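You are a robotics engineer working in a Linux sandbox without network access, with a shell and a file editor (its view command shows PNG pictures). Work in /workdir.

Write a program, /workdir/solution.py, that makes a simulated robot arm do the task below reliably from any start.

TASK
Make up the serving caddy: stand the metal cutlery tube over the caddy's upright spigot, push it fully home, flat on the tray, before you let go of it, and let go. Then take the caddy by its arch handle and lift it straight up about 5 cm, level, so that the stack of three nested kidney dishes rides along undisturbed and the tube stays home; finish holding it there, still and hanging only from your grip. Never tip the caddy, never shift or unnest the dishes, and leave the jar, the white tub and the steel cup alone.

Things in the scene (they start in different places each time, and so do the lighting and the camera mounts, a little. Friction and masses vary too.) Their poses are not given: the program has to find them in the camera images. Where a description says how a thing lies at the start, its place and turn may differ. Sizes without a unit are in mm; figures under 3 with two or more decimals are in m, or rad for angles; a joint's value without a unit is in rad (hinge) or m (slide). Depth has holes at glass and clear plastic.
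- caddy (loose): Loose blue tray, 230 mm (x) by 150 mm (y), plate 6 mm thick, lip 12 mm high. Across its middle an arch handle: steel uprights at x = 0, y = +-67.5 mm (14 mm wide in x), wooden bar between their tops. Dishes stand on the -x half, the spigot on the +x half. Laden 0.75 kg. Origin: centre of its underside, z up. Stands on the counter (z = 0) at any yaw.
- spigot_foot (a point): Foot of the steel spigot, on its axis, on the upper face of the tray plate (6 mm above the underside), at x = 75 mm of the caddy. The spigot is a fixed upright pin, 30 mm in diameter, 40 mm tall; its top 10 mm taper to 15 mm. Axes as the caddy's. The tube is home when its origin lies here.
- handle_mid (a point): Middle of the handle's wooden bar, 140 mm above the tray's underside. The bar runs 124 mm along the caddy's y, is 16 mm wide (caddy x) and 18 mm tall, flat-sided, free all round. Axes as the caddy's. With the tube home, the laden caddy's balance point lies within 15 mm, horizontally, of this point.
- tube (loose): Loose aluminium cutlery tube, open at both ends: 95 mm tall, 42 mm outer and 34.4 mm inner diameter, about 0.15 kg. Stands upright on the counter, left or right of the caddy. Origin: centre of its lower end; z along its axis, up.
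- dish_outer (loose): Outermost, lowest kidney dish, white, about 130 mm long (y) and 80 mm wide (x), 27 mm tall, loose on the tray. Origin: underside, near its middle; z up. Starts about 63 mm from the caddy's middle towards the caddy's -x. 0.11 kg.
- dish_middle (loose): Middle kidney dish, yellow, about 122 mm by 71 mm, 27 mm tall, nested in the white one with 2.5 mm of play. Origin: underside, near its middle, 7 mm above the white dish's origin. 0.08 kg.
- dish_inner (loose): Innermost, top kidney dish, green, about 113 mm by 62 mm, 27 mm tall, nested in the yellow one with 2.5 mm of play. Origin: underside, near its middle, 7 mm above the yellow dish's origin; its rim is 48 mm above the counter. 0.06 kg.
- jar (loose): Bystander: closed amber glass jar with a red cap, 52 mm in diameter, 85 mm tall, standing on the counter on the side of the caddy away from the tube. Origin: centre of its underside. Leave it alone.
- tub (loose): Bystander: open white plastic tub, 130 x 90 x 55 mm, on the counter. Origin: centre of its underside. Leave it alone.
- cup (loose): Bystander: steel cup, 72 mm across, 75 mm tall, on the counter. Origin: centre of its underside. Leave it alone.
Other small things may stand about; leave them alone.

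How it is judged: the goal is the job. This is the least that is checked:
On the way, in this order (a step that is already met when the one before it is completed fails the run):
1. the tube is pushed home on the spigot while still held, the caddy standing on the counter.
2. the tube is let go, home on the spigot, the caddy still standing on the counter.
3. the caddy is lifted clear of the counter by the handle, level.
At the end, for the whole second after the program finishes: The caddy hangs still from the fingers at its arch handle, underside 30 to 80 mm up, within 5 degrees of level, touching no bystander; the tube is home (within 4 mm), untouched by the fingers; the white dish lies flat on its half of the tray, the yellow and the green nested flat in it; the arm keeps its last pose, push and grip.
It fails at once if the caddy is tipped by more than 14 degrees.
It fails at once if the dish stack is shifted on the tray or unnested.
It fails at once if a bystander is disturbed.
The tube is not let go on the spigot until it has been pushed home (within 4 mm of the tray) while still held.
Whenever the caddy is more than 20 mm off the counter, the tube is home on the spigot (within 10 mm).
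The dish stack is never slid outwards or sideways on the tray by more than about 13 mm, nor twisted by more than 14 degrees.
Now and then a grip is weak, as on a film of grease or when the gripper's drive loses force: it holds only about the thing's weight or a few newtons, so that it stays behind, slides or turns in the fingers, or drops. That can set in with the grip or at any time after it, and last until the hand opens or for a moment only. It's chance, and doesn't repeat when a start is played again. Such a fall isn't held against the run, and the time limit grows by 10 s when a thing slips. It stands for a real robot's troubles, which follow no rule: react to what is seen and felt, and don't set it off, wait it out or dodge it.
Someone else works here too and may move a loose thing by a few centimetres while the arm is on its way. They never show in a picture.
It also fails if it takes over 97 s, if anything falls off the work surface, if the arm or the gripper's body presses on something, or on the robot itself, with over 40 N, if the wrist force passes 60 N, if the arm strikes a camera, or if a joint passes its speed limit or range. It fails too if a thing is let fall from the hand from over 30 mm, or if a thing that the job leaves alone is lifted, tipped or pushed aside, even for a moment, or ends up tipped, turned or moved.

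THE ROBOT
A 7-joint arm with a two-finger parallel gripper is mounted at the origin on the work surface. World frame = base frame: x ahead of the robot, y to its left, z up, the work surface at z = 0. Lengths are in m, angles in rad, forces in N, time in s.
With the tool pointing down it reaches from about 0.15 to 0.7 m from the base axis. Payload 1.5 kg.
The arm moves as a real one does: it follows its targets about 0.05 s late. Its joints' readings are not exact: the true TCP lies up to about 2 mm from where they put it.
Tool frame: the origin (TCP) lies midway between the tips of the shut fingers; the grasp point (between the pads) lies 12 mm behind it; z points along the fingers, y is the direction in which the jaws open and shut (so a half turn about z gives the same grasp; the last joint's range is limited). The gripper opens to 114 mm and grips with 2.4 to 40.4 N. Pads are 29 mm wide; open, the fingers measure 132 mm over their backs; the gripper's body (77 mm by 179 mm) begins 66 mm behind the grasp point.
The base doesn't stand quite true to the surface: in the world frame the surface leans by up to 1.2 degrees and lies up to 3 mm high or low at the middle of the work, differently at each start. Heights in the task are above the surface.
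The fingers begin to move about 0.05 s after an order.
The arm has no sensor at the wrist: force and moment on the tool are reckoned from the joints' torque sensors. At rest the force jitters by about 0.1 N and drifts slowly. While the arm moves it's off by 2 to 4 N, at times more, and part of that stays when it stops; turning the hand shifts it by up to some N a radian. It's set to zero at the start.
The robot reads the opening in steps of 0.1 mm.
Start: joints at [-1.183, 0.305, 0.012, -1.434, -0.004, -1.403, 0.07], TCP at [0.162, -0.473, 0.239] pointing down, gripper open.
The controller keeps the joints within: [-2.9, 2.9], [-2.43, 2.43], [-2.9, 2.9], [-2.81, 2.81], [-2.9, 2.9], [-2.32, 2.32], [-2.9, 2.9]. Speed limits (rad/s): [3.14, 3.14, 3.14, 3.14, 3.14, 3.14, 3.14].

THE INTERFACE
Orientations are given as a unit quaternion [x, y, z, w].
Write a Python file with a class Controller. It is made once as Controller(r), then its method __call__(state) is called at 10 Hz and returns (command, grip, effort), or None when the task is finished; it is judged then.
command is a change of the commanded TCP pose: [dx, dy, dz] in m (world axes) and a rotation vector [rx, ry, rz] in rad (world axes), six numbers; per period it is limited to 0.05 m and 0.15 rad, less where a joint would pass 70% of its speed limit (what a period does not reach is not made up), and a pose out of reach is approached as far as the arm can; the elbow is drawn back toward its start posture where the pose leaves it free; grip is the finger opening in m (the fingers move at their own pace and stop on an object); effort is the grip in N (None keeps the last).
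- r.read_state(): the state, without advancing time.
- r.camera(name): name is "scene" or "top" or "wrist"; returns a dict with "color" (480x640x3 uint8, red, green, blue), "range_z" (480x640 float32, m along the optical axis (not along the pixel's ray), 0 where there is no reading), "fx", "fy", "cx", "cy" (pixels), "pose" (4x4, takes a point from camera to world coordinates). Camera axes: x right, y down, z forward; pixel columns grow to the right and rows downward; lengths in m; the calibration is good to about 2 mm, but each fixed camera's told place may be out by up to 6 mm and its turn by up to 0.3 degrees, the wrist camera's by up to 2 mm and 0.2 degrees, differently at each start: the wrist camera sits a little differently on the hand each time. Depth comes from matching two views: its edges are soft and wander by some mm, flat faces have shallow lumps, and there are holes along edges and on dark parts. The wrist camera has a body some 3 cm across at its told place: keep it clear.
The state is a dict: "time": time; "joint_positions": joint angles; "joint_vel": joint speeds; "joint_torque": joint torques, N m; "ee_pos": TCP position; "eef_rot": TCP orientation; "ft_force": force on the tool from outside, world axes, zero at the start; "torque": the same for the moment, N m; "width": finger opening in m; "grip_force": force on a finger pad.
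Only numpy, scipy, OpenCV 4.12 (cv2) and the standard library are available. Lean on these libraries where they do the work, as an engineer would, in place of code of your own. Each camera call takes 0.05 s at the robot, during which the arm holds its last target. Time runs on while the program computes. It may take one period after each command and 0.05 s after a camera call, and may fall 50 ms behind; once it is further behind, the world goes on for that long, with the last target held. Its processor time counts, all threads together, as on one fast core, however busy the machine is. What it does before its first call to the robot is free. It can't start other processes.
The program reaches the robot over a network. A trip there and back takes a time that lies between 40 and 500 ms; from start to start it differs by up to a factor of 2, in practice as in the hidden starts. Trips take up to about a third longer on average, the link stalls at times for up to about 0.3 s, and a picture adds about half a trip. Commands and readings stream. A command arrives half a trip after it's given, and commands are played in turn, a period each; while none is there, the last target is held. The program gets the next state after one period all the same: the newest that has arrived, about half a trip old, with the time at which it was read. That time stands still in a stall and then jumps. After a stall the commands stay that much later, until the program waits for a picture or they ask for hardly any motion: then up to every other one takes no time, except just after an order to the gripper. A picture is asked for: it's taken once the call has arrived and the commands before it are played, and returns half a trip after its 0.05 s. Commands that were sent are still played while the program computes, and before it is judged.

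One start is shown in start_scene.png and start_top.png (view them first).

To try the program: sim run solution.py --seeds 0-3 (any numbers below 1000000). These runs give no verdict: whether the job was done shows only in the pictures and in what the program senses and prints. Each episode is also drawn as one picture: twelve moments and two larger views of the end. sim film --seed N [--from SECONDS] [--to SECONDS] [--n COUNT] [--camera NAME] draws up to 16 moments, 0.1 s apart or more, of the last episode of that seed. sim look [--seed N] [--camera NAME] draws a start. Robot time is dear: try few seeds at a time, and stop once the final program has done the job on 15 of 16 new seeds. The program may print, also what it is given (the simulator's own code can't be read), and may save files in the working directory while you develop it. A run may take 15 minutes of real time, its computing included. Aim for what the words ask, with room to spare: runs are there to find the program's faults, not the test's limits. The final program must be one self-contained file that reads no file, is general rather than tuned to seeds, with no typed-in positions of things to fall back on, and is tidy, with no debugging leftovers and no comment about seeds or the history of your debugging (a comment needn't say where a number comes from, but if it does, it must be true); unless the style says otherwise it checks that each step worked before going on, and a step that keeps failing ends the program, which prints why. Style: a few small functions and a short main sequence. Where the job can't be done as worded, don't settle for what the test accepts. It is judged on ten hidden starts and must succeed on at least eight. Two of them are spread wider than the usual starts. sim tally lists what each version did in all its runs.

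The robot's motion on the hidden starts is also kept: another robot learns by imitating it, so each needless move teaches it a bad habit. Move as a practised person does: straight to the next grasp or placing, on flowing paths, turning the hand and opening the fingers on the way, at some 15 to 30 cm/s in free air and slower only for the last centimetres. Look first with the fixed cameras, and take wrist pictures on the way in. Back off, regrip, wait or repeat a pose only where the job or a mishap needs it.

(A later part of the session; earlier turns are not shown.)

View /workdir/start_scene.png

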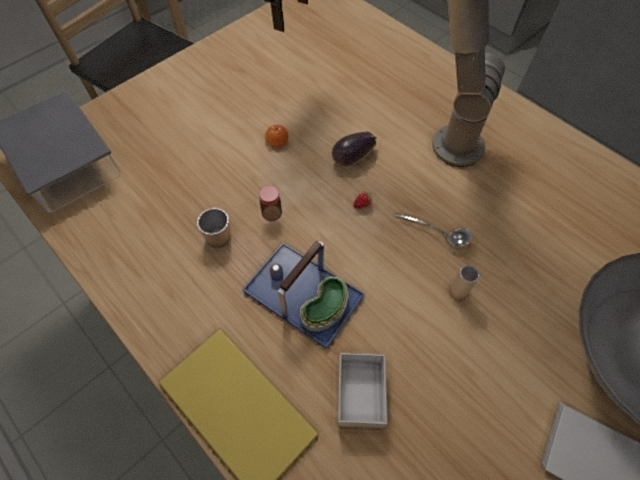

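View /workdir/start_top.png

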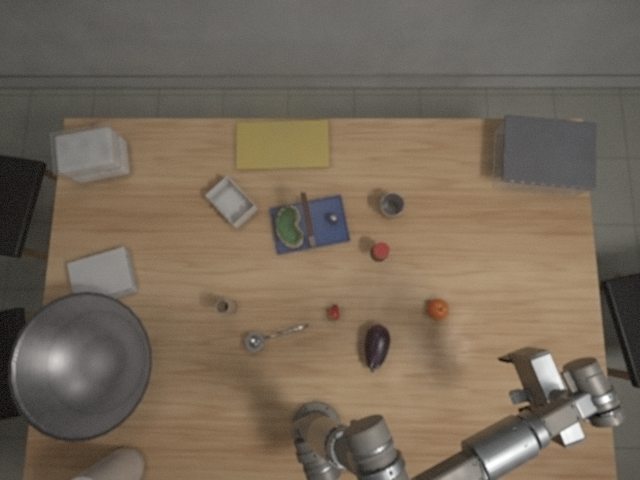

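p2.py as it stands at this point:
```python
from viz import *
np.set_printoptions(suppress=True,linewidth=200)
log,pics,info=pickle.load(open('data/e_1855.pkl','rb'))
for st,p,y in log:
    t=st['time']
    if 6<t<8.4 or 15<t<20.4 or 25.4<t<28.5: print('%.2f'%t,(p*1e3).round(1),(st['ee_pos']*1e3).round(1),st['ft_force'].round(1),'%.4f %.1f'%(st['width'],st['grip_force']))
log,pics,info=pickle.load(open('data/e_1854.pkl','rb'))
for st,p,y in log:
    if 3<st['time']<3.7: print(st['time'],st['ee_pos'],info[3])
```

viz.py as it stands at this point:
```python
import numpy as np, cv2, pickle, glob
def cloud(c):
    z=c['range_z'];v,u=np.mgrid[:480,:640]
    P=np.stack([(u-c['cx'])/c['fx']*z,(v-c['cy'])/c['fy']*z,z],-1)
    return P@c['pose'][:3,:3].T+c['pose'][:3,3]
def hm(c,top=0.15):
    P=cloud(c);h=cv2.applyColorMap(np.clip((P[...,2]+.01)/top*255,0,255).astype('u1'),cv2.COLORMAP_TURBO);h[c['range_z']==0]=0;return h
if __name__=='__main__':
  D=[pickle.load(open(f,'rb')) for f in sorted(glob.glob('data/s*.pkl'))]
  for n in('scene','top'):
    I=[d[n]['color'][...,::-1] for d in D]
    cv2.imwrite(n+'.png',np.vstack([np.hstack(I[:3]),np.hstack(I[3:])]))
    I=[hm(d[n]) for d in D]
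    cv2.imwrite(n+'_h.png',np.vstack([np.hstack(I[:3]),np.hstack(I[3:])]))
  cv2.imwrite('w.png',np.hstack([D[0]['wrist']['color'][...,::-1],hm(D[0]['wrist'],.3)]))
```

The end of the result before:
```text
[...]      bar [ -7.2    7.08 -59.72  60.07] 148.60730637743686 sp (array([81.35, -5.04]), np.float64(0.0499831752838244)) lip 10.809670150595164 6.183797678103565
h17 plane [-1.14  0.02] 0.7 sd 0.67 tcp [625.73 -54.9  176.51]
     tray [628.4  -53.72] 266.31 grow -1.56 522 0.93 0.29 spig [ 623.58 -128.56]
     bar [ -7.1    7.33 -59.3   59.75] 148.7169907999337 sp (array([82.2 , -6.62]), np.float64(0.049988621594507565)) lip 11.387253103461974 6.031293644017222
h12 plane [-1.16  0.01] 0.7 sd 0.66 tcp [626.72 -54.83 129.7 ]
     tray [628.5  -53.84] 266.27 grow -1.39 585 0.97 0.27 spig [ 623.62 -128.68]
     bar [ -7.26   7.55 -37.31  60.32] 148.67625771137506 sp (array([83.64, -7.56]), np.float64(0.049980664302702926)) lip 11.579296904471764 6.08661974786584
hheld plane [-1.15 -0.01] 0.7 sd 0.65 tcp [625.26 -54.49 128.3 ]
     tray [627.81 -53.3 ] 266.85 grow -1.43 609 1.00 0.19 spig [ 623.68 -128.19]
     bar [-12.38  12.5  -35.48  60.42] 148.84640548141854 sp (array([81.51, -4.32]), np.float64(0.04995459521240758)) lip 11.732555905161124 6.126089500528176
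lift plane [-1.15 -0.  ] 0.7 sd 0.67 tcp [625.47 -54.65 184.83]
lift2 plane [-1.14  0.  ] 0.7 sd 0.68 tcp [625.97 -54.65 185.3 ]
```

```bash
cd /workdir; cat > p2.py <<'E'
from viz import *
from scipy.spatial.transform import Rotation as Rot
np.set_printoptions(suppress=True,linewidth=200)
for f in sorted(glob.glob('data/e_*.pkl')):
  log,pics,info=pickle.load(open(f,'rb'))
  for st,p,y in log[:6]: print('%.2f'%st['time'],(p*1e3).round(1),(st['ee_pos']*1e3).round(1),st['eef_rot'].round(4))
  for n,c,st in pics:
    T=np.eye(4);T[:3,:3]=Rot.from_quat(st['eef_rot']).as_matrix();T[:3,3]=st['ee_pos'];X=np.linalg.inv(T)@c['pose']
    print(n,(X[:3,3]*1e3).round(2),Rot.from_matrix(X[:3,:3]).as_euler('xyz',degrees=True).round(2),st['joint_positions'].round(2))
for st,p,y in log:
    if 10.5<st['time']<13.5: print('%.2f'%st['time'],(p*1e3).round(1),(st['ee_pos']*1e3).round(1),st['ft_force'].round(1))
# fingers in the tool frame
for n,c,st in pics:
  if n in('t19','h21'):
    P=(cloud(c)[c['range_z']>0]-st['ee_pos'])@Rot.from_quat(st['eef_rot']).as_matrix()
    for z in range(0,-100,-8):
        m=(abs(P[:,2]*1e3-z+4)<4)&(P[:,1]>0.02)
        if m.sum()>5:print(n,z,np.percentile(P[m,:2]*1e3,[2,98],axis=0).T.ravel().round(1))
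E
python3 p2.py
```

```text
0.00 [ 166.4 -471.   235.8] [ 165.4 -471.6  236. ] [ 0.8151 -0.5793 -0.0011 -0.0039]
0.62 [ 169.5 -469.4  235.4] [ 165.4 -471.7  236.1] [ 0.8151 -0.5793 -0.001  -0.0038]
0.72 [ 174.4 -466.8  234.8] [ 165.5 -471.5  236.4] [ 0.8151 -0.5793 -0.0012 -0.0042]
0.82 [ 181.  -463.3  233.9] [ 165.  -471.5  237.7] [ 0.8151 -0.5793 -0.0017 -0.006 ]
0.92 [ 189.2 -458.9  232.7] [ 165.  -471.8  237.6] [ 0.8151 -0.5793 -0.0016 -0.0057]
1.02 [ 198.9 -453.8  231.4] [ 170.6 -470.1  236.8] [ 0.8182 -0.5749 -0.0011 -0.0054]
t19 [  69.37   -9.25 -164.05] [-14.36   0.    90.04] [-0.58  0.52  0.23 -1.25 -0.1  -1.38  0.13]
t12 [  69.45   -9.08 -166.15] [-14.48   0.01  90.06] [-0.55  0.57  0.18 -1.36 -0.09 -1.22  0.12]
t12b [  69.58   -9.1  -164.32] [-14.35   0.01  90.05] [-0.54  0.57  0.16 -1.36 -0.08 -1.22  0.11]
t5 [  69.39   -9.16 -164.5 ] [-14.43   0.01  90.05] [-0.51  0.64  0.12 -1.43 -0.06 -1.07  0.1 ]
held [  69.47   -9.02 -163.98] [-14.39   0.02  90.07] [-0.5   0.64  0.09 -1.43 -0.05 -1.07  0.09]
up [  69.58   -9.4  -163.22] [-14.33   0.03  90.02] [-0.5   0.52  0.1  -1.14 -0.04 -1.48  0.08]
s23 [  69.92   -9.23 -164.11] [-14.34  -0.01  90.06] [-0.11  0.32  0.27 -1.42 -0.07 -1.4  -0.59]
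s12 [  69.45   -9.15 -165.98] [-14.41  -0.02  90.06] [-0.05  0.4   0.19 -1.6  -0.06 -1.13 -0.6 ]
s12o [  70.62   -9.68 -163.66] [-14.47  -0.05  90.  ] [-0.05  0.36  0.13 -1.66 -0.03 -1.11 -0.66]
home [  69.52   -9.13 -164.  ] [-14.39   0.01  90.05] [ 0.05  0.44  0.05 -1.61 -0.01 -1.06 -0.64]
over [  69.33   -8.81 -161.66] [-14.42   0.02  90.07] [ 0.05  0.37  0.04 -1.46  0.   -1.3  -0.65]
h21 [  69.73   -8.55 -165.36] [-14.32  -0.13  89.83] [ 0.24  0.53 -0.13 -1.18  0.08 -1.43  0.95]
h17 [  69.36   -9.33 -164.96] [-14.4    0.01  90.04] [ 0.23  0.54 -0.1  -1.25  0.06 -1.34  0.96]
h12 [  69.38   -9.15 -164.6 ] [-14.42   0.04  90.05] [ 0.21  0.56 -0.06 -1.34  0.04 -1.23  0.97]
hheld [  69.05   -9.19 -163.35] [-14.49   0.03  90.25] [ 0.18  0.56 -0.02 -1.35  0.02 -1.23  0.98]
lift [  69.53   -9.17 -163.77] [-14.37  -0.01  90.05] [ 0.16  0.52  0.02 -1.26  0.   -1.36  1.  ]
lift2 [  69.58   -9.28 -164.27] [-14.37  -0.01  90.05] [ 0.15  0.51  0.03 -1.26 -0.01 -1.36  1.  ]
0.00 [ 165.5 -472.9  235.7] [ 164.  -473.4  235.9] [ 0.8142 -0.5805  0.0006 -0.003 ]
0.76 [ 169.8 -471.6  235. ] [ 163.8 -473.5  236. ] [ 0.8141 -0.5807  0.0007 -0.0028]
0.86 [ 176.7 -469.4  233.9] [ 163.7 -473.6  236. ] [ 0.8141 -0.5808  0.0004 -0.0025]
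0.96 [ 185.9 -466.6  232.4] [ 162.7 -473.2  237.5] [ 0.8137 -0.5812 -0.0065  0.0047]
1.06 [ 197.2 -463.1  230.6] [ 168.3 -471.5  237.6] [ 0.8165 -0.5773 -0.007   0.0053]
1.16 [ 210.3 -459.1  228.5] [ 174.2 -470.3  237.6] [ 0.8196 -0.5729 -0.0066  0.0066]
t19 [  69.23   -7.44 -163.96] [-14.39   0.03  90.2 ] [-0.74  0.53  0.19 -1.22 -0.11 -1.41  0.13]
t12 [  69.82   -8.63 -166.3 ] [-14.34  -0.02  90.1 ] [-0.73  0.58  0.15 -1.33 -0.1  -1.24  0.13]
t12b [  69.6    -9.13 -164.  ] [-14.38   0.01  90.05] [-0.71  0.58  0.14 -1.33 -0.09 -1.24  0.12]
t5 [  69.42   -9.15 -164.51] [-14.42   0.01  90.05] [-0.69  0.65  0.1  -1.41 -0.08 -1.1   0.12]
held [  69.48   -9.12 -164.  ] [-14.39   0.02  90.01] [-0.68  0.65  0.08 -1.41 -0.07 -1.1   0.11]
up [  69.64   -9.5  -163.07] [-14.34   0.02  90.04] [-0.68  0.53  0.09 -1.11 -0.06 -1.51  0.1 ]
s23 [  70.     -9.93 -165.57] [-14.43   0.13  90.14] [-0.36  0.62  0.42 -0.99 -0.23 -1.59 -1.53]
s12 [  68.56   -9.22 -165.77] [-14.37  -0.06  90.14] [-0.32  0.66  0.3  -1.19 -0.18 -1.33 -1.55]
s12o [  66.44  -10.18 -163.54] [-14.94  -0.27  90.38] [-0.34  0.68  0.25 -1.16 -0.16 -1.34 -1.61]
home [  69.5    -9.13 -164.01] [-14.39   0.01  90.05] [-0.21  0.73  0.1  -1.24 -0.07 -1.18 -1.62]
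over [  69.13   -9.   -162.54] [-14.41   0.04  90.1 ] [-0.21  0.65  0.11 -1.03 -0.06 -1.48 -1.63]
h21 [  68.98   -9.47 -165.49] [-14.27  -0.01  89.75] [ 0.02  0.66 -0.11 -0.97  0.06 -1.52 -0.01]
h17 [  69.36   -9.43 -164.99] [-14.45  -0.01  90.03] [ 0.    0.67 -0.07 -1.05  0.04 -1.44 -0.  ]
h12 [  69.42   -9.39 -164.57] [-14.43  -0.    90.04] [-0.02  0.69 -0.03 -1.15  0.02 -1.32  0.01]
hheld [  69.86   -8.8  -163.4 ] [-14.33   0.01  90.04] [-0.04  0.68  0.01 -1.16 -0.01 -1.32  0.03]
lift [  69.55   -9.15 -163.8 ] [-14.35   0.02  90.05] [-0.06  0.65  0.05 -1.06 -0.03 -1.45  0.04]
lift2 [  69.79   -9.15 -164.61] [-14.3    0.01  90.05] [-0.07  0.64  0.06 -1.06 -0.04 -1.45  0.05]
10.51 [ 534.1 -270.5  227.8] [ 503.3 -315.1  232.7] [ 1.   2.8 -2.4]
10.61 [ 543.7 -256.   227.7] [ 511.9 -301.5  232.6] [ 2.5  1.6 -2.7]
10.71 [ 553.3 -241.4  227.6] [ 520.9 -287.6  232.8] [ 1.4  2.5 -0.7]
10.82 [ 562.8 -227.1  227.5] [ 529.9 -272.4  233.2] [ 1.1  5.5 -1.4]
10.92 [ 572.1 -213.1  227.4] [ 536.9 -258.8  233.9] [ 0.2  4.7 -2.4]
11.01 [ 581.  -199.6  227.3] [ 546.4 -245.3  234.2] [ 1.1  4.1 -1.2]
11.12 [ 589.5 -186.8  227.2] [ 556.8 -229.7  234.3] [ 0.2  4.8 -1.8]
11.22 [ 597.4 -174.8  227.1] [ 565.8 -215.7  234.2] [-0.9  4.4 -2. ]
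11.32 [ 604.7 -163.9  227. ] [ 574.7 -202.3  234.1] [ 0.2  6.7 -1. ]
11.42 [ 611.1 -154.2  226.9] [ 583.3 -189.5  234.1] [ 0.3  4.4 -2.7]
11.51 [ 616.6 -145.9  226.8] [ 590.7 -178.5  234. ] [-0.   5.1 -2.5]
11.62 [ 621.1 -139.1  226.8] [ 598.7 -166.5  233.9] [-2.5  4.1 -2.1]
11.72 [ 624.5 -134.1  226.7] [ 605.3 -156.4  233.8] [-1.3  5.8 -1.5]
11.82 [ 626.5 -130.9  226.7] [ 611.1 -147.2  233.7] [-1.7  4.7 -1.3]
11.92 [ 627.3 -129.8  226.7] [ 616.  -138.9  233.7] [-1.6  5.3 -1.7]
12.01 [ 627.3 -129.8  222.2] [ 619.6 -133.7  233.7] [-1.4  4.3 -1.8]
12.41 [ 627.3 -129.8  210.3] [ 624.  -129.8  230.1] [-2.4  5.  -0.6]
12.51 [ 627.3 -129.8  193.5] [ 624.4 -130.8  229.6] [-2.5  6.3  0.9]
12.61 [ 627.3 -129.8  174.2] [ 626.9 -132.9  227.2] [-2.2  6.1  0.9]
12.71 [ 627.3 -129.8  154.9] [ 627.3 -132.3  215.4] [-1.6  5.1 -1.1]
12.81 [ 627.3 -129.8  138.1] [ 625.7 -131.1  198.4] [-2.   6.1 -1.4]
12.91 [ 627.3 -129.8  126.2] [ 626.6 -130.8  179.1] [-1.6  4.2 -1.6]
13.01 [ 627.3 -129.8  121.7] [ 626.1 -130.9  159.7] [-1.9  4.1 -0.2]
13.10 [ 627.2 -132.   121.7] [ 625.9 -131.2  143.9] [-3.1  5.3 -1.8]
t19 0 [-28.6  12.2  39.6  59.2]
t19 -8 [-21.   12.6  39.4  53.6]
t19 -16 [-16.9  12.5  39.4  51.2]
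t19 -24 [-16.1  12.3  39.4  55.9]
t19 -32 [-16.4  12.3  39.3  50.9]
t19 -40 [-15.3  12.4  39.2  52.9]
t19 -48 [-13.2  12.6  39.9  48.7]
t19 -56 [-7.6 12.9 42.  53.9]
t19 -64 [-2.4 12.8 40.9 53.9]
t19 -72 [ 2.9 13.6 32.9 73.3]
t19 -80 [ 9.2 17.4 39.1 68.3]
t19 -88 [13.9 18.3 27.1 65.9]
t19 -96 [18.8 20.7 20.6 57.1]
h21 0 [-26.5  12.4  32.9  54.4]
h21 -8 [-27.9  12.6  32.9  48.3]
h21 -16 [-21.7  12.7  32.7  45.5]
h21 -24 [-18.   12.3  32.5  45.3]
h21 -32 [-22.9  12.1  32.4  44.3]
h21 -40 [-17.6  12.7  32.8  52.7]
h21 -48 [-13.   12.9  33.1  45.9]
h21 -56 [-7.7 12.7 35.6 51. ]
h21 -64 [-2.8 13.  34.7 50.5]
h21 -72 [ 2.2 13.3 32.4 64.7]
h21 -80 [ 8.4 17.5 34.1 65.3]
h21 -88 [14.  18.  29.7 60.7]
h21 -96 [18.4 20.9 20.9 56.2]
```

```bash
cd /workdir; cat > solution.py <<'E'
"""Seat the cutlery tube on the caddy's spigot, then lift the caddy by its handle.

All geometry is in the counter frame: the world frame, tilted so that the counter is z = 0.
A hand pose is [x, y, z, yaw, lean_x, lean_y]: the tool points down, is turned by the yaw and
then leant by a horizontal rotation vector. Steps are generators that yield one command a period.
"""
from collections import namedtuple

import cv2
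import numpy as np
from scipy import ndimage
from scipy.optimize import least_squares
from scipy.spatial import cKDTree
from scipy.spatial.transform import Rotation

PERIOD = 0.1
START_TCP = np.array([0.162, -0.473, 0.239])    # the arm's target before the first command
REACH, WRIST_RANGE = 0.68, 2.5
BODY_HALF, BODY_RISE = np.array([0.0385, 0.0895]), 0.078
SPEED, ACCEL = 0.27, 0.6
TURN_RADIUS = 0.2                               # path length that a radian of turn counts as

TUBE_LENGTH, TUBE_OUTER, TUBE_INNER = 0.095, 0.021, 0.0172
TRAY_HALF, PLATE, LIP = np.array([0.115, 0.075]), 0.006, 0.012
SPIGOT_X, SPIGOT_TOP, BAR_TOP, BAR_WIDTH = 0.075, 0.046, 0.149, 0.016

TUBE_HOLD = 0.058                               # fingertips above the tube's lower end
TUBE_OPENING, TUBE_EFFORT = 0.078, 22.0
BAR_HOLD, BAR_OPENING, BAR_EFFORT = 0.122, 0.064, 40.0
HOVER = 0.022                                   # gap left over a thing for the last look at it
PUSH, LIFT = 0.003, 0.052
TRIES = 4

Caddy = namedtuple("Caddy", "centre yaw")
Tube = namedtuple("Tube", "top axis")


class Mishap(Exception):
    """A step did not work; it may be tried again."""


class Failure(Exception):
    """The job cannot go on."""


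# ---------------------------------------------------------------- geometry

def turn(angle):
    return np.array([[np.cos(angle), -np.sin(angle)], [np.sin(angle), np.cos(angle)]])


def transform(rotation, position):
    matrix = np.eye(4)
    matrix[:3, :3], matrix[:3, 3] = rotation.as_matrix(), position
    return matrix


def apply(matrix, points):
    return points @ matrix[:3, :3].T + matrix[:3, 3]


def distance(points, centre):
    """Horizontal distance."""
    return np.linalg.norm(points[..., :2] - centre[:2], axis=-1)


def box_distance(offsets, half):
    """Signed distance to a centred box."""
    out = np.abs(offsets) - half
    return np.linalg.norm(np.maximum(out, 0), axis=-1) + np.minimum(out.max(-1), 0)


def on_caddy(caddy, x, y=0.0):
    return caddy.centre + turn(caddy.yaw) @ [x, y]


def in_caddy(caddy, points):
    return (points[..., :2] - caddy.centre) @ turn(caddy.yaw)


def foot_of(tube):
    return tube.top - TUBE_LENGTH * tube.axis


def tilt_of(axis):
    return np.degrees(np.arccos(min(axis[2], 1.0)))


def thin(points, count):
    return points[::len(points) // count + 1]


def robust_fit(residual, guess, scales):
    """Least squares with an ever tighter outlier scale; returns parameters and residuals."""
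    for scale in scales:
        fit = least_squares(residual, guess, loss="cauchy", f_scale=scale, x_scale="jac",
                            ftol=1e-4, max_nfev=25)
        guess = fit.x
    return guess, fit.fun


def fit_plane(points, guess, bands):
    """Coefficients of z = a x + b y + c through the commonest level near the guessed plane."""
    rows, z = np.c_[points[:, :2], np.ones(len(points))], points[:, 2]
    counts, edges = np.histogram(z - rows @ guess, 40, (-0.02, 0.02))
    plane = guess + np.array([0, 0, edges[counts.argmax()] + 0.0005])
    for band in bands:
        near = np.abs(rows @ plane - z) < band
        plane = np.linalg.lstsq(rows[near], z[near], rcond=None)[0]
    return plane


def plane_frame(plane):
    return transform(Rotation.from_rotvec([plane[1], -plane[0], 0]), [0, 0, plane[2]])


# ---------------------------------------------------------------- seeing

class View:
    """A picture with its depth as points in the counter frame that the picture itself shows."""

    def __init__(self, shot, counter, bands):
        self.color, depth = shot["color"], shot["range_z"]
        self.valid = depth > 0
        self.rays = np.ones(depth.shape + (3,), np.float32)
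        self.rays[..., 0] = (np.arange(depth.shape[1]) - shot["cx"]) / shot["fx"]
        self.rays[..., 1] = (np.arange(depth.shape[0])[:, None] - shot["cy"]) / shot["fy"]
        seen = self.rays * depth[..., None]
        sample = apply(np.linalg.inv(counter) @ shot["pose"], seen[::7, ::7][self.valid[::7, ::7]])
        sample = sample[in_workspace(sample)]
        self.plane = fit_plane(sample, np.zeros(3), bands)
        self.counter = counter @ plane_frame(self.plane)
        self.pose = np.linalg.inv(self.counter) @ shot["pose"]
        self.xyz = cv2.transform(seen, self.pose[:3])
        self.height = np.where(self.valid, self.xyz[..., 2], 0)
        self.points = self.xyz[::2, ::2][self.valid[::2, ::2]]

    def on_level(self, mask, z):
        """Where the masked pixels' rays meet the level z."""
        rays, origin = self.rays[mask] @ self.pose[:3, :3].T, self.pose[:3, 3]
        return (origin + rays * ((z - origin[2]) / rays[:, 2:]))[:, :2]


def in_workspace(points):
    reach = distance(points, np.zeros(2))
    return (points[..., 0] > 0) & (reach > 0.13) & (reach < 0.85) & (points[..., 2] > -0.03)


def grow(mask, size):
    return cv2.dilate(mask.astype(np.uint8), np.ones((size, size), np.uint8)) > 0


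def coloured_points(views):
    """Workspace points of the fixed views and their HSV colours, without the arm."""
    points, colours = [], []
    for view in views:
        keep = view.valid & ~grow(view.height > 0.19, 9) & in_workspace(view.xyz)
        points.append(view.xyz[keep])
        colours.append(cv2.cvtColor(view.color, cv2.COLOR_RGB2HSV)[keep].astype(int))
    return np.vstack(points), np.vstack(colours)


def find_caddy(points, hsv):
    """Rough pose: the handle over the largest blue patch, with the green dish on its -x side."""
    z = points[:, 2]
    blue = thin(points[(abs(hsv[:, 0] - 111) < 10) & (hsv[:, 1] > 60) & (z < 0.025), :2], 600)
    if len(blue) < 50:
        raise Failure("no blue tray in sight")
    crowd = cKDTree(blue).query_ball_point(blue, 0.12, return_length=True)
    near = distance(points, blue[distance(blue, blue[crowd.argmax()]) < 0.15].mean(0)) < 0.15
    bar = points[near & (abs(z - BAR_TOP + 0.005) < 0.02), :2]
    dish = points[near & (abs(hsv[:, 0] - 65) < 20) & (hsv[:, 1] > 60) & (z > 0.012), :2]
    if len(bar) < 30 or len(dish) < 30:
        raise Failure("the caddy's handle or dishes are not in sight")
    dx, dy = cv2.fitLine(bar.astype(np.float32), cv2.DIST_L1, 0, 1e-4, 1e-3)[:2, 0]
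    yaw = np.arctan2(dx, -dy)
    centre = turn(yaw) @ np.percentile(bar @ turn(yaw), [4, 96], axis=0).mean(0)
    dish_side = in_caddy(Caddy(centre, yaw), np.median(dish, axis=0))[0]
    return Caddy(centre, yaw + np.pi * (dish_side > 0))


def find_tube(points, hsv, caddy):
    """Rough place of the standing tube: tall, slim, free all round and without a red cap."""
    z = points[:, 2]
    free = box_distance(in_caddy(caddy, points), [0.025, 0.09]) > 0
    red = ((hsv[:, 0] < 7) | (hsv[:, 0] > 170)) & (hsv[:, 1] > 90)
    tall = points[free & (z > 0.07) & (z < 0.11), :2]
    spots = thin(tall, 1500)

    def count(cloud, radius):
        return cKDTree(cloud[:, :2]).query_ball_point(spots, radius, return_length=True)

    bulk = points[z > 0.05]
    score = (count(tall, 0.024) - 2 * (count(bulk, 0.043) - count(bulk, 0.031))
             - 3 * count(points[red & (z > 0.05)], 0.03) - 3 * count(points[z > 0.115], 0.04))
    if len(spots) == 0 or score.max() < 20:
        return None
    return tall[distance(tall, spots[score.argmax()]) < 0.03].mean(0)


def height_map(points, cell=0.008):
    """The highest point of each occupied cell."""
    raised = points[points[:, 2] > 0.015]
    cells, label, counts = np.unique(np.round(raised[:, :2] / cell) @ [1, 1j],
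                                     return_inverse=True, return_counts=True)
    tops = ndimage.maximum(raised[:, 2], label, np.arange(len(cells)))
    return np.c_[cells.real * cell, cells.imag * cell, tops][counts > 2]


def fit_caddy(view, guess):
    """Fit the tray's outline to the blue-on-wood edges of a wrist view."""
    red, _, blue = cv2.split(cv2.GaussianBlur(view.color, (3, 3), 0))
    tray = blue > red
    counter = ~tray & view.valid & (view.height < 0.0025)
    edge = tray & grow(~tray, 3) & grow(counter, 11) & ~grow(view.height > 0.022, 9)
    outlines = np.array([view.on_level(edge, z) for z in (0, LIP)])
    outlines = outlines[:, box_distance(in_caddy(guess, outlines[0]), TRAY_HALF) < 0.07]
    if outlines.shape[1] < 100:
        raise Mishap("the tray is not in view")

    def residual(p):
        return box_distance(in_caddy(Caddy(p[:2], p[2]), outlines), TRAY_HALF + p[3]).min(0)

    rough, _ = robust_fit(lambda p: residual([*p, 0]), [*guess.centre, guess.yaw], (0.03, 0.004))
    p, errors = robust_fit(residual, [*rough, 0], (0.0007,))
    caddy = Caddy(p[:2], p[2])
    on_edge = np.abs(in_caddy(caddy, outlines[1, np.abs(errors) < 0.0015])) > TRAY_HALF - 0.006
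    if on_edge.sum(0).min() < 25 or abs(p[3]) > 0.003:
        raise Mishap("the tray's outline does not fit")
    return caddy


def fit_tube(points, top, axis=(0, 0, 1)):
    """Fit the tube's wall to depth points; None if they do not look like it."""
    if len(points) < 60:
        return None
    points = thin(points, 700)
    frame = Rotation.align_vectors([axis], [[0, 0, 1]])[0].as_matrix()
    half = np.array([TUBE_OUTER - TUBE_INNER, TUBE_LENGTH]) / 2

    def tube_of(p):
        direction = frame @ [p[3], p[4], 1]
        return Tube(p[:3], direction / np.linalg.norm(direction))

    def residual(p):
        tube = tube_of(p)
        along = (points - tube.top) @ tube.axis
        radial = np.linalg.norm(points - tube.top - along[:, None] * tube.axis, axis=1)
        return box_distance(np.c_[radial - TUBE_INNER - half[0], along + half[1]], half)

    p, errors = robust_fit(residual, [*top, 0, 0], (0.003, 0.0007))
    return tube_of(p) if np.mean(np.abs(errors) < 0.0015) > 0.6 else None


def standing_tube(points, near, base):
    """The tube standing at height `base` within some centimetres of `near`, or None."""
    level = base + TUBE_LENGTH
    points = points[(distance(points, near) < 0.1) & (points[:, 2] < level + 0.006)]
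    rim = cKDTree(points[points[:, 2] > level - 0.008, :2])
    spots = near + np.mgrid[-0.066:0.067:0.003, -0.066:0.067:0.003].reshape(2, -1).T
    outer, inner = (rim.query_ball_point(spots, r, return_length=True) for r in (0.023, 0.014))
    centre = spots[(outer - 3 * inner).argmax()]
    wall = (distance(points, centre) < 0.026) & (points[:, 2] > base + 0.045)
    tube = fit_tube(points[wall], [*centre, level])
    return tube if tube and abs(tube.top[2] - level) < 0.004 and tilt_of(tube.axis) < 5 else None


def held_tube(points, hand, caddy):
    """The tube between the fingers, or None."""
    local = apply(np.linalg.inv(hand), points)
    fingers = (abs(local[:, 1]) > 0.0195) & (local[:, 2] < 0.003)
    inside = box_distance(local - [0, 0, 0.02], [0.045, 0.026, 0.078]) < 0
    clear = (points[:, 2] > SPIGOT_TOP + 0.004) & (abs(in_caddy(caddy, points)[:, 0]) > 0.014)
    points = points[inside & clear & ~fingers]
    if len(points) < 60:
        return None
    level = np.percentile(points[:, 2], 95)
    rim = points[points[:, 2] > level - 0.01, :2]
    top = np.r_[np.percentile(rim, [3, 97], axis=0).mean(0), level]
    for slant in (0, 0.35, -0.35):
        tube = fit_tube(points, top, slant * hand[:3, 0] - hand[:3, 2])
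        if tube:
            return tube
    return None


def hanging_plate(view, caddy, expected):
    """Height of the caddy's underside and its tilt in degrees, from the bare half of the plate."""
    points = view.points[abs(view.points[:, 2] - expected / 2) < expected / 2 + 0.03]
    points = points[box_distance(in_caddy(caddy, points) - [0.04, 0], [0.06, 0.06]) < 0]
    plane = fit_plane(points, np.array([0, 0, np.median(points[:, 2])]), (0.008, 0.003, 0.0015))
    return plane @ [*caddy.centre, 1] - PLATE, np.degrees(np.hypot(*plane[:2]))


# ---------------------------------------------------------------- planning

def rounded(corners, radius, spacing=0.002):
    """Evenly spaced points along a polyline whose corners are blended within `radius`."""
    corners = np.array(corners, float)
    corners = corners[np.r_[True, np.linalg.norm(np.diff(corners, axis=0), axis=1) > 1e-6]]
    parts, u = [corners[:1]], np.linspace(0, 1, 24)[:, None]
    for before, corner, after in zip(corners, corners[1:], corners[2:]):
        a, b = ((end - corner) * min(0.5, radius / np.linalg.norm(end - corner))
                for end in (before, after))
        parts.append(corner + (1 - u) ** 2 * a + u ** 2 * b)
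    path = np.vstack(parts + [corners[-1:]])
    s = arc_length(path)
    return resample(path, s, np.linspace(0, s[-1], int(s[-1] / spacing) + 20))


def arc_length(path):
    return np.r_[0, np.cumsum(np.linalg.norm(np.diff(path, axis=0), axis=1))]


def resample(rows, known, wanted):
    return np.column_stack([np.interp(wanted, known, column) for column in rows.T])


def flight(start, goal, obstacles, hang, rise, drop, via=()):
    """A path that leaves upward, arrives from above and clears the obstacles in between.

    `hang` is how far below the fingertips must stay free; `rise` and `drop` are the least
    climb at the start and descent at the end.
    """
    track = rounded([start[:2], *via, goal[:2]], 0.15, 0.01)
    gap = distance(track[:, None], obstacles[:, :2].T[None].transpose(0, 2, 1)[0], ) if False else \
        np.linalg.norm(track[:, None] - obstacles[:, :2], axis=2)
    tops = obstacles[:, 2] + 0.03
    floor = np.where(gap < 0.052, tops + hang, np.where(gap < 0.12, tops - BODY_RISE, 0)).max(1)
    floor[[0, -1]] = np.maximum(floor[[0, -1]], [start[2] + rise, goal[2] + drop])
    s = arc_length(track)
    outline = np.c_[np.r_[s, s[[0, -1]]], np.r_[floor, -1, -1]].astype(np.float32)
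    ridge = np.sort([i for i in cv2.convexHull(outline, returnPoints=False)[:, 0] if i < len(s)])
    cruise = np.c_[track, np.interp(s, s[ridge], floor[ridge])]
    path = rounded([start[:3], *cruise, goal[:3]], 0.001)
    return smoothed(path, 0.016)


def smoothed(path, width):
    """Blur an evenly spaced path over `width` of its length, keeping its ends."""
    sigma = width * (len(path) - 1) / max(arc_length(path)[-1], 4 * width)
    pad = int(4 * sigma) + 1
    padded = np.pad(path, ((pad, pad), (0, 0)), mode="reflect", reflect_type="odd")
    return ndimage.gaussian_filter1d(padded, sigma, axis=0)[pad:-pad]


def timed(poses, speed):
    """One pose a period along dense poses, from rest to rest, slowing for bends and turns."""
    wrist = poses[:, 3] - np.arctan2(poses[:, 1], poses[:, 0])
    step = np.diff(poses, axis=0)
    spin = np.maximum(np.linalg.norm(step[:, 3:], axis=1), 0.8 * abs(np.diff(wrist)))
    ds = np.maximum(np.linalg.norm(step[:, :3], axis=1), TURN_RADIUS * spin) + 1e-9
    bend = np.linalg.norm(np.diff(step[:, :3] / ds[:, None], axis=0), axis=1) / ds[1:]
    limit = np.r_[0, np.minimum(speed ** 2, 2 * ACCEL / (bend + 1e-9)), 0]
    s = np.r_[0, np.cumsum(ds)]
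    v = np.sqrt((limit + 2 * ACCEL * abs(s[:, None] - s)).min(1))
    t = np.r_[0, np.cumsum(2 * ds / (v[1:] + v[:-1]))]
    return resample(poses, t, np.linspace(0, t[-1], int(np.ceil(t[-1] / PERIOD)) + 1)[1:])


def yaws_at(place, yaw, spacing):
    """The yaws `yaw + k * spacing` that the last joint can take with the hand at `place`."""
    outward = np.arctan2(place[1], place[0])
    count = int(np.pi / spacing) + 1
    yaws = yaw + spacing * (np.round((outward - yaw) / spacing) + np.arange(-count, count + 1))
    return yaws[abs(yaws - outward) < WRIST_RANGE]


def nearest(values, value):
    return values[abs(values - value).argmin()]


def seating_yaws(caddy):
    """Jaws along the handle, so that the gripper's body passes beside it."""
    return yaws_at(on_caddy(caddy, SPIGOT_X), caddy.yaw, np.pi)


def grasp_yaw(place, current, obstacles, caddy):
    """The yaw for gripping the tube that keeps the hand clear with the least turning."""
    around = obstacles[distance(obstacles, place) < 0.16]
    shapes = ((TUBE_HOLD - 0.02, [0.015, TUBE_OPENING / 2 + 0.014]),
              (TUBE_HOLD + BODY_RISE - 0.02, BODY_HALF))

    def cost(yaw):
        local = (around[:, :2] - place) @ turn(yaw)
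        room = min(box_distance(local[around[:, 2] > z], half).min(initial=0.025)
                   for z, half in shapes)
        onward = nearest(seating_yaws(caddy), yaw) - yaw
        return np.hypot(yaw - current, onward) - 200 * room

    return min(yaws_at(place, current, 0.1), key=cost)


def carry_path(start, goal, obstacles, caddy):
    """The shortest flight to the spigot, straight or round the handle, shunning the dishes."""
    def cost(path):
        over_dishes = box_distance(in_caddy(caddy, path) + [0.05, 0], [0.06, 0.075]).min() < 0
        too_far = distance(path, np.zeros(2)).max() > max(REACH, distance(goal, np.zeros(2)) + 0.005)
        return arc_length(path)[-1] + 0.15 * over_dishes + too_far

    routes = [()] + [(on_caddy(caddy, x, side * y),) for side in (-1, 1)
                     for x, y in ((0.12, 0.11), (0.09, 0.2), (0.02, 0.23))]
    return min((flight(start, goal, obstacles, TUBE_HOLD + 0.01, 0.06, 0.025, via)
                for via in routes), key=cost)


# ---------------------------------------------------------------- the arm

class Arm:
    """Turns hand poses into commands and takes pictures."""

    def __init__(self, robot, state):
        self.robot, self.state = robot, state
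        rotation = Rotation.from_quat(state["eef_rot"])
        heading = rotation.apply([1, 0, 0])
        self.pose = np.r_[START_TCP, np.arctan2(heading[1], heading[0]), 0, 0]
        self.counter = np.eye(4)
        self.target = self.in_world(self.pose)
        self.opening, self.effort = TUBE_OPENING, TUBE_EFFORT
        self.camera_to_hand = (np.linalg.inv(robot.camera("wrist")["pose"])
                               @ transform(rotation, state["ee_pos"]))

    def in_world(self, pose):
        rotation = (Rotation.from_rotvec([pose[4], pose[5], 0])
                    * Rotation.from_euler("xz", [np.pi, pose[3]]))
        return self.counter @ transform(rotation, pose[:3])

    def set_counter(self, counter):
        self.counter = counter
        self.pose[:3] = apply(np.linalg.inv(counter), self.target[:3, 3])

    def survey(self):
        """Points and colours from both fixed cameras."""
        views = [View(self.robot.camera(name), self.counter, (0.015, 0.007, 0.004, 0.004))
                 for name in ("scene", "top")]
        self.set_counter(self.counter @ plane_frame(np.mean([v.plane for v in views], axis=0)))
        return coloured_points(views)

    def look(self):
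        """A wrist view, and the hand's frame at the moment it was taken."""
        view = View(self.robot.camera("wrist"), self.counter, (0.003, 0.002, 0.0015))
        self.set_counter(view.counter)
        self.state = self.robot.read_state()
        return view, view.pose @ self.camera_to_hand

    def command(self, pose):
        target = self.in_world(pose)
        spin = Rotation.from_matrix(target[:3, :3] @ self.target[:3, :3].T).as_rotvec()
        change = np.r_[target[:3, 3] - self.target[:3, 3], spin]
        self.pose, self.target = np.array(pose), target
        return change, self.opening, self.effort

    def follow(self, path, yaw=None, lean=(0, 0), speed=SPEED, turning=(0, 1), watch=None):
        """Move along a path, turning the hand over the `turning` share of it."""
        attitude = np.r_[self.pose[3] if yaw is None else yaw, lean]
        u = np.interp(np.linspace(0, 1, len(path)), turning, (0, 1))[:, None]
        share = (u + u * u * (3 - 2 * u)) / 2
        for pose in timed(np.c_[path, self.pose[3:] + share * (attitude - self.pose[3:])], speed):
            if watch:
                watch()
            yield self.command(pose)

    def move(self, *corners, radius=0.03, **options):
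        yield from self.follow(rounded([self.pose[:3], *corners], radius), **options)

    def rise_to(self, z, **options):
        yield from self.move([*self.pose[:2], max(z, self.pose[2] + 0.001)], **options)

    def until(self, condition, seconds):
        """Hold still until the condition is met or the time is up; returns whether it was."""
        for _ in range(round(seconds / PERIOD)):
            if condition():
                return True
            yield self.command(self.pose)
        return condition()

    def close_on(self, width, effort, name):
        self.opening, self.effort = 0.0, effort
        yield from self.until(lambda: self.state["grip_force"] > 0.7 * effort, 1.6)
        if abs(self.state["width"] - width) > 0.003 or self.state["grip_force"] < 0.5 * effort:
            raise Mishap(f"no firm grip on the {name}")

    def open_to(self, opening):
        self.opening = opening
        if not (yield from self.until(lambda: self.state["width"] > opening - 0.016, 2.5)):
            raise Failure("the fingers do not open")

    def push_force(self):
        return self.state["ft_force"][2]

    def force_guard(self, limit):
        """A watch that stops a descent when something pushes back."""
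        free = self.push_force()

        def watch():
            if self.push_force() - free > limit:
                raise Mishap("something is in the way")
        return watch

    def check_grip(self, width, name):
        if self.state["width"] < width - 0.005:
            raise Mishap(f"the {name} slipped out")


# ---------------------------------------------------------------- the job

class Controller:
    def __init__(self, r):
        self.robot, self.arm, self.steps = r, None, None
        self.caddy = self.tube_place = self.obstacles = None

    def __call__(self, state):
        if self.arm is None:
            self.arm, self.steps = Arm(self.robot, state), self.job()
        self.arm.state = state
        try:
            return next(self.steps, None)
        except Failure as reason:
            print(f"Stopped: {reason}.")
            return None

    def job(self):
        self.survey()
        yield from self.pick_tube()
        yield from self.carry_tube()
        yield from self.seat_tube()
        yield from self.grip_handle()
        yield from self.lift_caddy()
        print("Done: the caddy hangs from its handle with the tube home.")

    def survey(self):
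        points, hsv = self.arm.survey()
        self.caddy = find_caddy(points, hsv)
        self.tube_place = find_tube(points, hsv, self.caddy)
        self.obstacles = height_map(points[distance(points, self.tube_place) > 0.036])

    def pick_tube(self):
        arm, place = self.arm, self.tube_place
        hover = np.r_[place, TUBE_LENGTH + HOVER]
        yaw = grasp_yaw(place, arm.pose[3], self.obstacles, self.caddy)
        yield from arm.follow(flight(arm.pose, hover, self.obstacles, 0.01, 0, 0.04), yaw)
        view, _ = arm.look()
        tube = standing_tube(view.points, place, 0)
        if tube is None:
            raise Mishap("the tube is not where it was seen")
        place = tube.top[:2]
        yaw = grasp_yaw(place, yaw, self.obstacles, self.caddy) if distance(place, hover) > 0.015 else yaw
        yield from arm.move([*place, TUBE_LENGTH + 0.01], [*place, TUBE_HOLD], radius=0.015,
                            yaw=yaw, turning=(0, 0.4), speed=0.12, watch=arm.force_guard(10))
        yield from arm.close_on(2 * TUBE_OUTER, TUBE_EFFORT, "tube")

    def carry_tube(self):
        arm = self.arm
        hover = np.r_[on_caddy(self.caddy, SPIGOT_X), SPIGOT_TOP + HOVER + TUBE_HOLD]
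        path = carry_path(arm.pose, hover, self.obstacles, self.caddy)
        yield from arm.follow(path, nearest(seating_yaws(self.caddy), arm.pose[3]), turning=(0.15, 0.85),
                              watch=lambda: arm.check_grip(2 * TUBE_OUTER, "tube"))

    def seat_tube(self):
        arm = self.arm
        view, hand = arm.look()
        self.caddy = fit_caddy(view, self.caddy)
        tube = held_tube(view.points, hand, self.caddy)
        if tube is None:
            raise Mishap("the tube is not seen in the hand")
        spigot = on_caddy(self.caddy, SPIGOT_X)
        yaw = nearest(seating_yaws(self.caddy), arm.pose[3])
        in_hand = np.linalg.inv(hand)
        axis, foot = in_hand[:3, :3] @ tube.axis, apply(in_hand, foot_of(tube))
        print("in hand", axis.round(3), foot.round(4))
        level = Rotation.from_euler("xz", [np.pi, yaw])
        lean = Rotation.align_vectors([[0, 0, 1]], [level.apply(axis)])[0]
        home = np.r_[spigot, PLATE] - (lean * level).apply(foot)
        entry = home + [0, 0, SPIGOT_TOP - PLATE + 0.008]
        free = arm.push_force()
        yield from arm.move(entry, home - [0, 0, PUSH], radius=0.008, yaw=yaw, lean=lean.as_rotvec()[:2],
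                            turning=(0, 0.25), speed=0.055, watch=arm.force_guard(12))
        yield from arm.until(lambda: arm.push_force() - free > 3, 0.3)
        view, hand = arm.look()
        tube = held_tube(view.points, hand, self.caddy)
        print("home", arm.push_force() - free, foot_of(tube) - np.r_[spigot, PLATE], tilt_of(tube.axis))
        if tube is None or foot_of(tube)[2] > PLATE + 0.002 or distance(foot_of(tube), spigot) > 0.006:
            raise Mishap("the tube is not home")
        yield from arm.open_to(BAR_OPENING)

    def grip_handle(self):
        arm = self.arm
        z = BAR_TOP + HOVER
        yaw = nearest(yaws_at(self.caddy.centre, self.caddy.yaw + np.pi / 2, np.pi), arm.pose[3])
        yield from arm.move([*arm.pose[:2], z + 0.008], [*self.caddy.centre, z], radius=0.04,
                            yaw=yaw, turning=(0.2, 1))
        view, _ = arm.look()
        self.caddy = caddy = fit_caddy(view, self.caddy)
        if standing_tube(view.points, on_caddy(caddy, SPIGOT_X), PLATE) is None:
            raise Failure("the tube did not stay home")
        yaw = nearest(yaws_at(caddy.centre, caddy.yaw + np.pi / 2, np.pi), arm.pose[3])
        yield from arm.move([*caddy.centre, BAR_TOP + 0.01], [*caddy.centre, BAR_HOLD], radius=0.012,
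                            yaw=yaw, turning=(0, 0.5), speed=0.1, watch=arm.force_guard(10))
        yield from arm.close_on(BAR_WIDTH, BAR_EFFORT, "handle")

    def lift_caddy(self):
        arm = self.arm
        yield from arm.rise_to(BAR_HOLD + LIFT, speed=0.07, watch=lambda: arm.check_grip(BAR_WIDTH, "handle"))
        view, hand = arm.look()
        height, tilt = hanging_plate(view, self.caddy, LIFT)
        print("hang", height, tilt, hand[2, 3] - BAR_HOLD - height)
E
python3 - <<'E'
s=open('/workdir/solution.py').read()
a=s.index("    gap = distance(track[:, None], obs");b=s.index("    tops = obstacles")
s=s[:a]+"    gap = np.linalg.norm(track[:, None] - obstacles[:, :2], axis=2)\n"+s[b:]
open('/workdir/solution.py','w').write(s)
E
cat > hook.py <<'E'


import pickle, os, traceback
_Real = Controller
class _Tap:
    def __init__(s, r): s.r = r; s.pics = []
    def read_state(s): return s.r.read_state()
    def camera(s, n):
        c = s.r.camera(n); s.pics.append((n, c, s.r.read_state())); return c
class Controller:
    def __init__(s, r): s.tap = _Tap(r); s.c = _Real(s.tap); s.log = []; s.last = None; s.line = []
    def __call__(s, st):
        try: o = s.c(st)
        except Exception: print(traceback.format_exc()[-600:]); o = None
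        g = s.c.steps; names = []
        while g is not None and getattr(g, 'gi_frame', None): names.append(g.gi_code.co_name); g = g.gi_yieldfrom
        names = [n for n in names if n not in ('job', 'follow', 'move', 'until', 'persist')]
        nm = names[-1] if names else ''
        if nm != s.last: s.line.append('%s@%.1f' % (nm, st['time'])); s.last = nm
        s.log.append((st, s.c.arm.pose.copy(), s.c.arm.target[:3, 3].copy(), nm))
        if o is None:
            f = 'data/r_%d.pkl' % os.getpid(); print(' '.join(s.line), f)
            pickle.dump((s.log, s.tap.pics), open(f, 'wb'))
        return o
E
cat > t1.py <<'E'
import solution as S, pickle, glob, time, numpy as np
np.set_printoptions(suppress=True,precision=4,linewidth=200)
for f in sorted(glob.glob('data/s*.pkl')):
    d=pickle.load(open(f,'rb'))
    class R:
        def camera(s,n):return d[n]
    c=S.Controller(R());t=time.process_time();c(d['state']);t1=time.process_time()-t
    print(c.caddy,c.tube_place,len(c.obstacles),'%.2f'%t1)
    t=time.process_time();p=S.carry_path(np.r_[c.tube_place,.058],np.r_[S.on_caddy(c.caddy,.075),.126],c.obstacles,c.caddy);print('  carry',S.arc_length(p)[-1],p[:,2].max(),time.process_time()-t)
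rng=np.random.default_rng(0)
for f in sorted(glob.glob('data/e_*.pkl')):
    log,pics,(pl,c0,a0,t0)=pickle.load(open(f,'rb'))
    for n,c,st in pics:
        t=time.process_time();v=S.View(c,S.plane_frame(pl),(.003,.002,.0015));tv=time.process_time()-t
        if n=='t12':print(n,S.standing_tube(v.points,t0+.03,0),tv,time.process_time()-t)
        if n in('s12','h17'):
            print(n,[np.r_[S.fit_caddy(v,S.Caddy(c0+rng.uniform(-.04,.04,2),a0+rng.uniform(-.3,.3)))] for i in range(4)],(time.process_time()-t)/4)
        if n=='lift2':print(S.hanging_plate(v,S.Caddy(c0,a0),.052))
E
OMP_NUM_THREADS=1 python3 t1.py
```

```text
Caddy(centre=array([0.5824, 0.0705]), yaw=np.float64(3.875487895803996)) [ 0.5285 -0.2778] 2842 1.40
  carry 0.44929278453169447 0.18911002778541602 0.12101671599999975
Caddy(centre=array([0.5907, 0.0629]), yaw=np.float64(0.19974642992019653)) [0.3755 0.3584] 2734 0.48
  carry 0.546951801945259 0.15078592834660934 0.17948977300000024
Caddy(centre=array([ 0.6326, -0.056 ]), yaw=np.float64(4.62741485436494)) [ 0.4591 -0.383 ] 2871 0.50
  carry 0.4508216925031406 0.18133856507951868 0.1284446199999998
Caddy(centre=array([0.5653, 0.057 ]), yaw=np.float64(1.7006102800369263)) [0.573 0.238] 2795 0.27
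  carry 0.18448240847423306 0.14904630237963085 0.11713372700000058
Caddy(centre=array([ 0.6017, -0.0438]), yaw=np.float64(0.10385366529226303)) [0.3624 0.3183] 2780 0.27
  carry 0.6212673687910351 0.15280310847660405 0.0955523119999997
Caddy(centre=array([0.5566, 0.1161]), yaw=np.float64(3.4367666264348706)) [ 0.3917 -0.1986] 2935 0.29
  carry 0.41194290838884895 0.17916804104763476 0.0890744140000006
t12 Tube(top=array([ 0.5408, -0.2906,  0.0948]), axis=array([-0.0051,  0.0119,  0.9999])) 0.23823399000000034 0.2853257970000005
s12 [array([0.5803, 0.0658, 3.8735]), array([0.5803, 0.0658, 3.8736]), array([0.5803, 0.0658, 3.8735]), array([0.5803, 0.0658, 3.8735])] 0.03588173025000008
h17 [array([0.579 , 0.0683, 3.8748]), array([0.579 , 0.0683, 3.8748]), array([0.579 , 0.0683, 3.8748]), array([0.579 , 0.0683, 3.8748])] 0.05597696725000012
(np.float64(0.05819768355678844), np.float64(0.2782436656474229))
t12 Tube(top=array([ 0.4542, -0.3839,  0.0947]), axis=array([-0.0019, -0.004 ,  1.    ])) 0.011409194000000511 0.03924958800000056
s12 [array([ 0.6285, -0.0575,  4.6506]), array([ 0.6285, -0.0575,  4.6506]), array([ 0.6285, -0.0575,  4.6506]), array([ 0.6285, -0.0575,  4.6506])] 0.0393849072500001
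h17 [array([ 0.6284, -0.0537,  4.6478]), array([ 0.6284, -0.0537,  4.6478]), array([ 0.6284, -0.0537,  4.6478]), array([ 0.6284, -0.0537,  4.6478])] 0.04480878350000017
(np.float64(0.058326852825395674), np.float64(0.3046166779745615))
```

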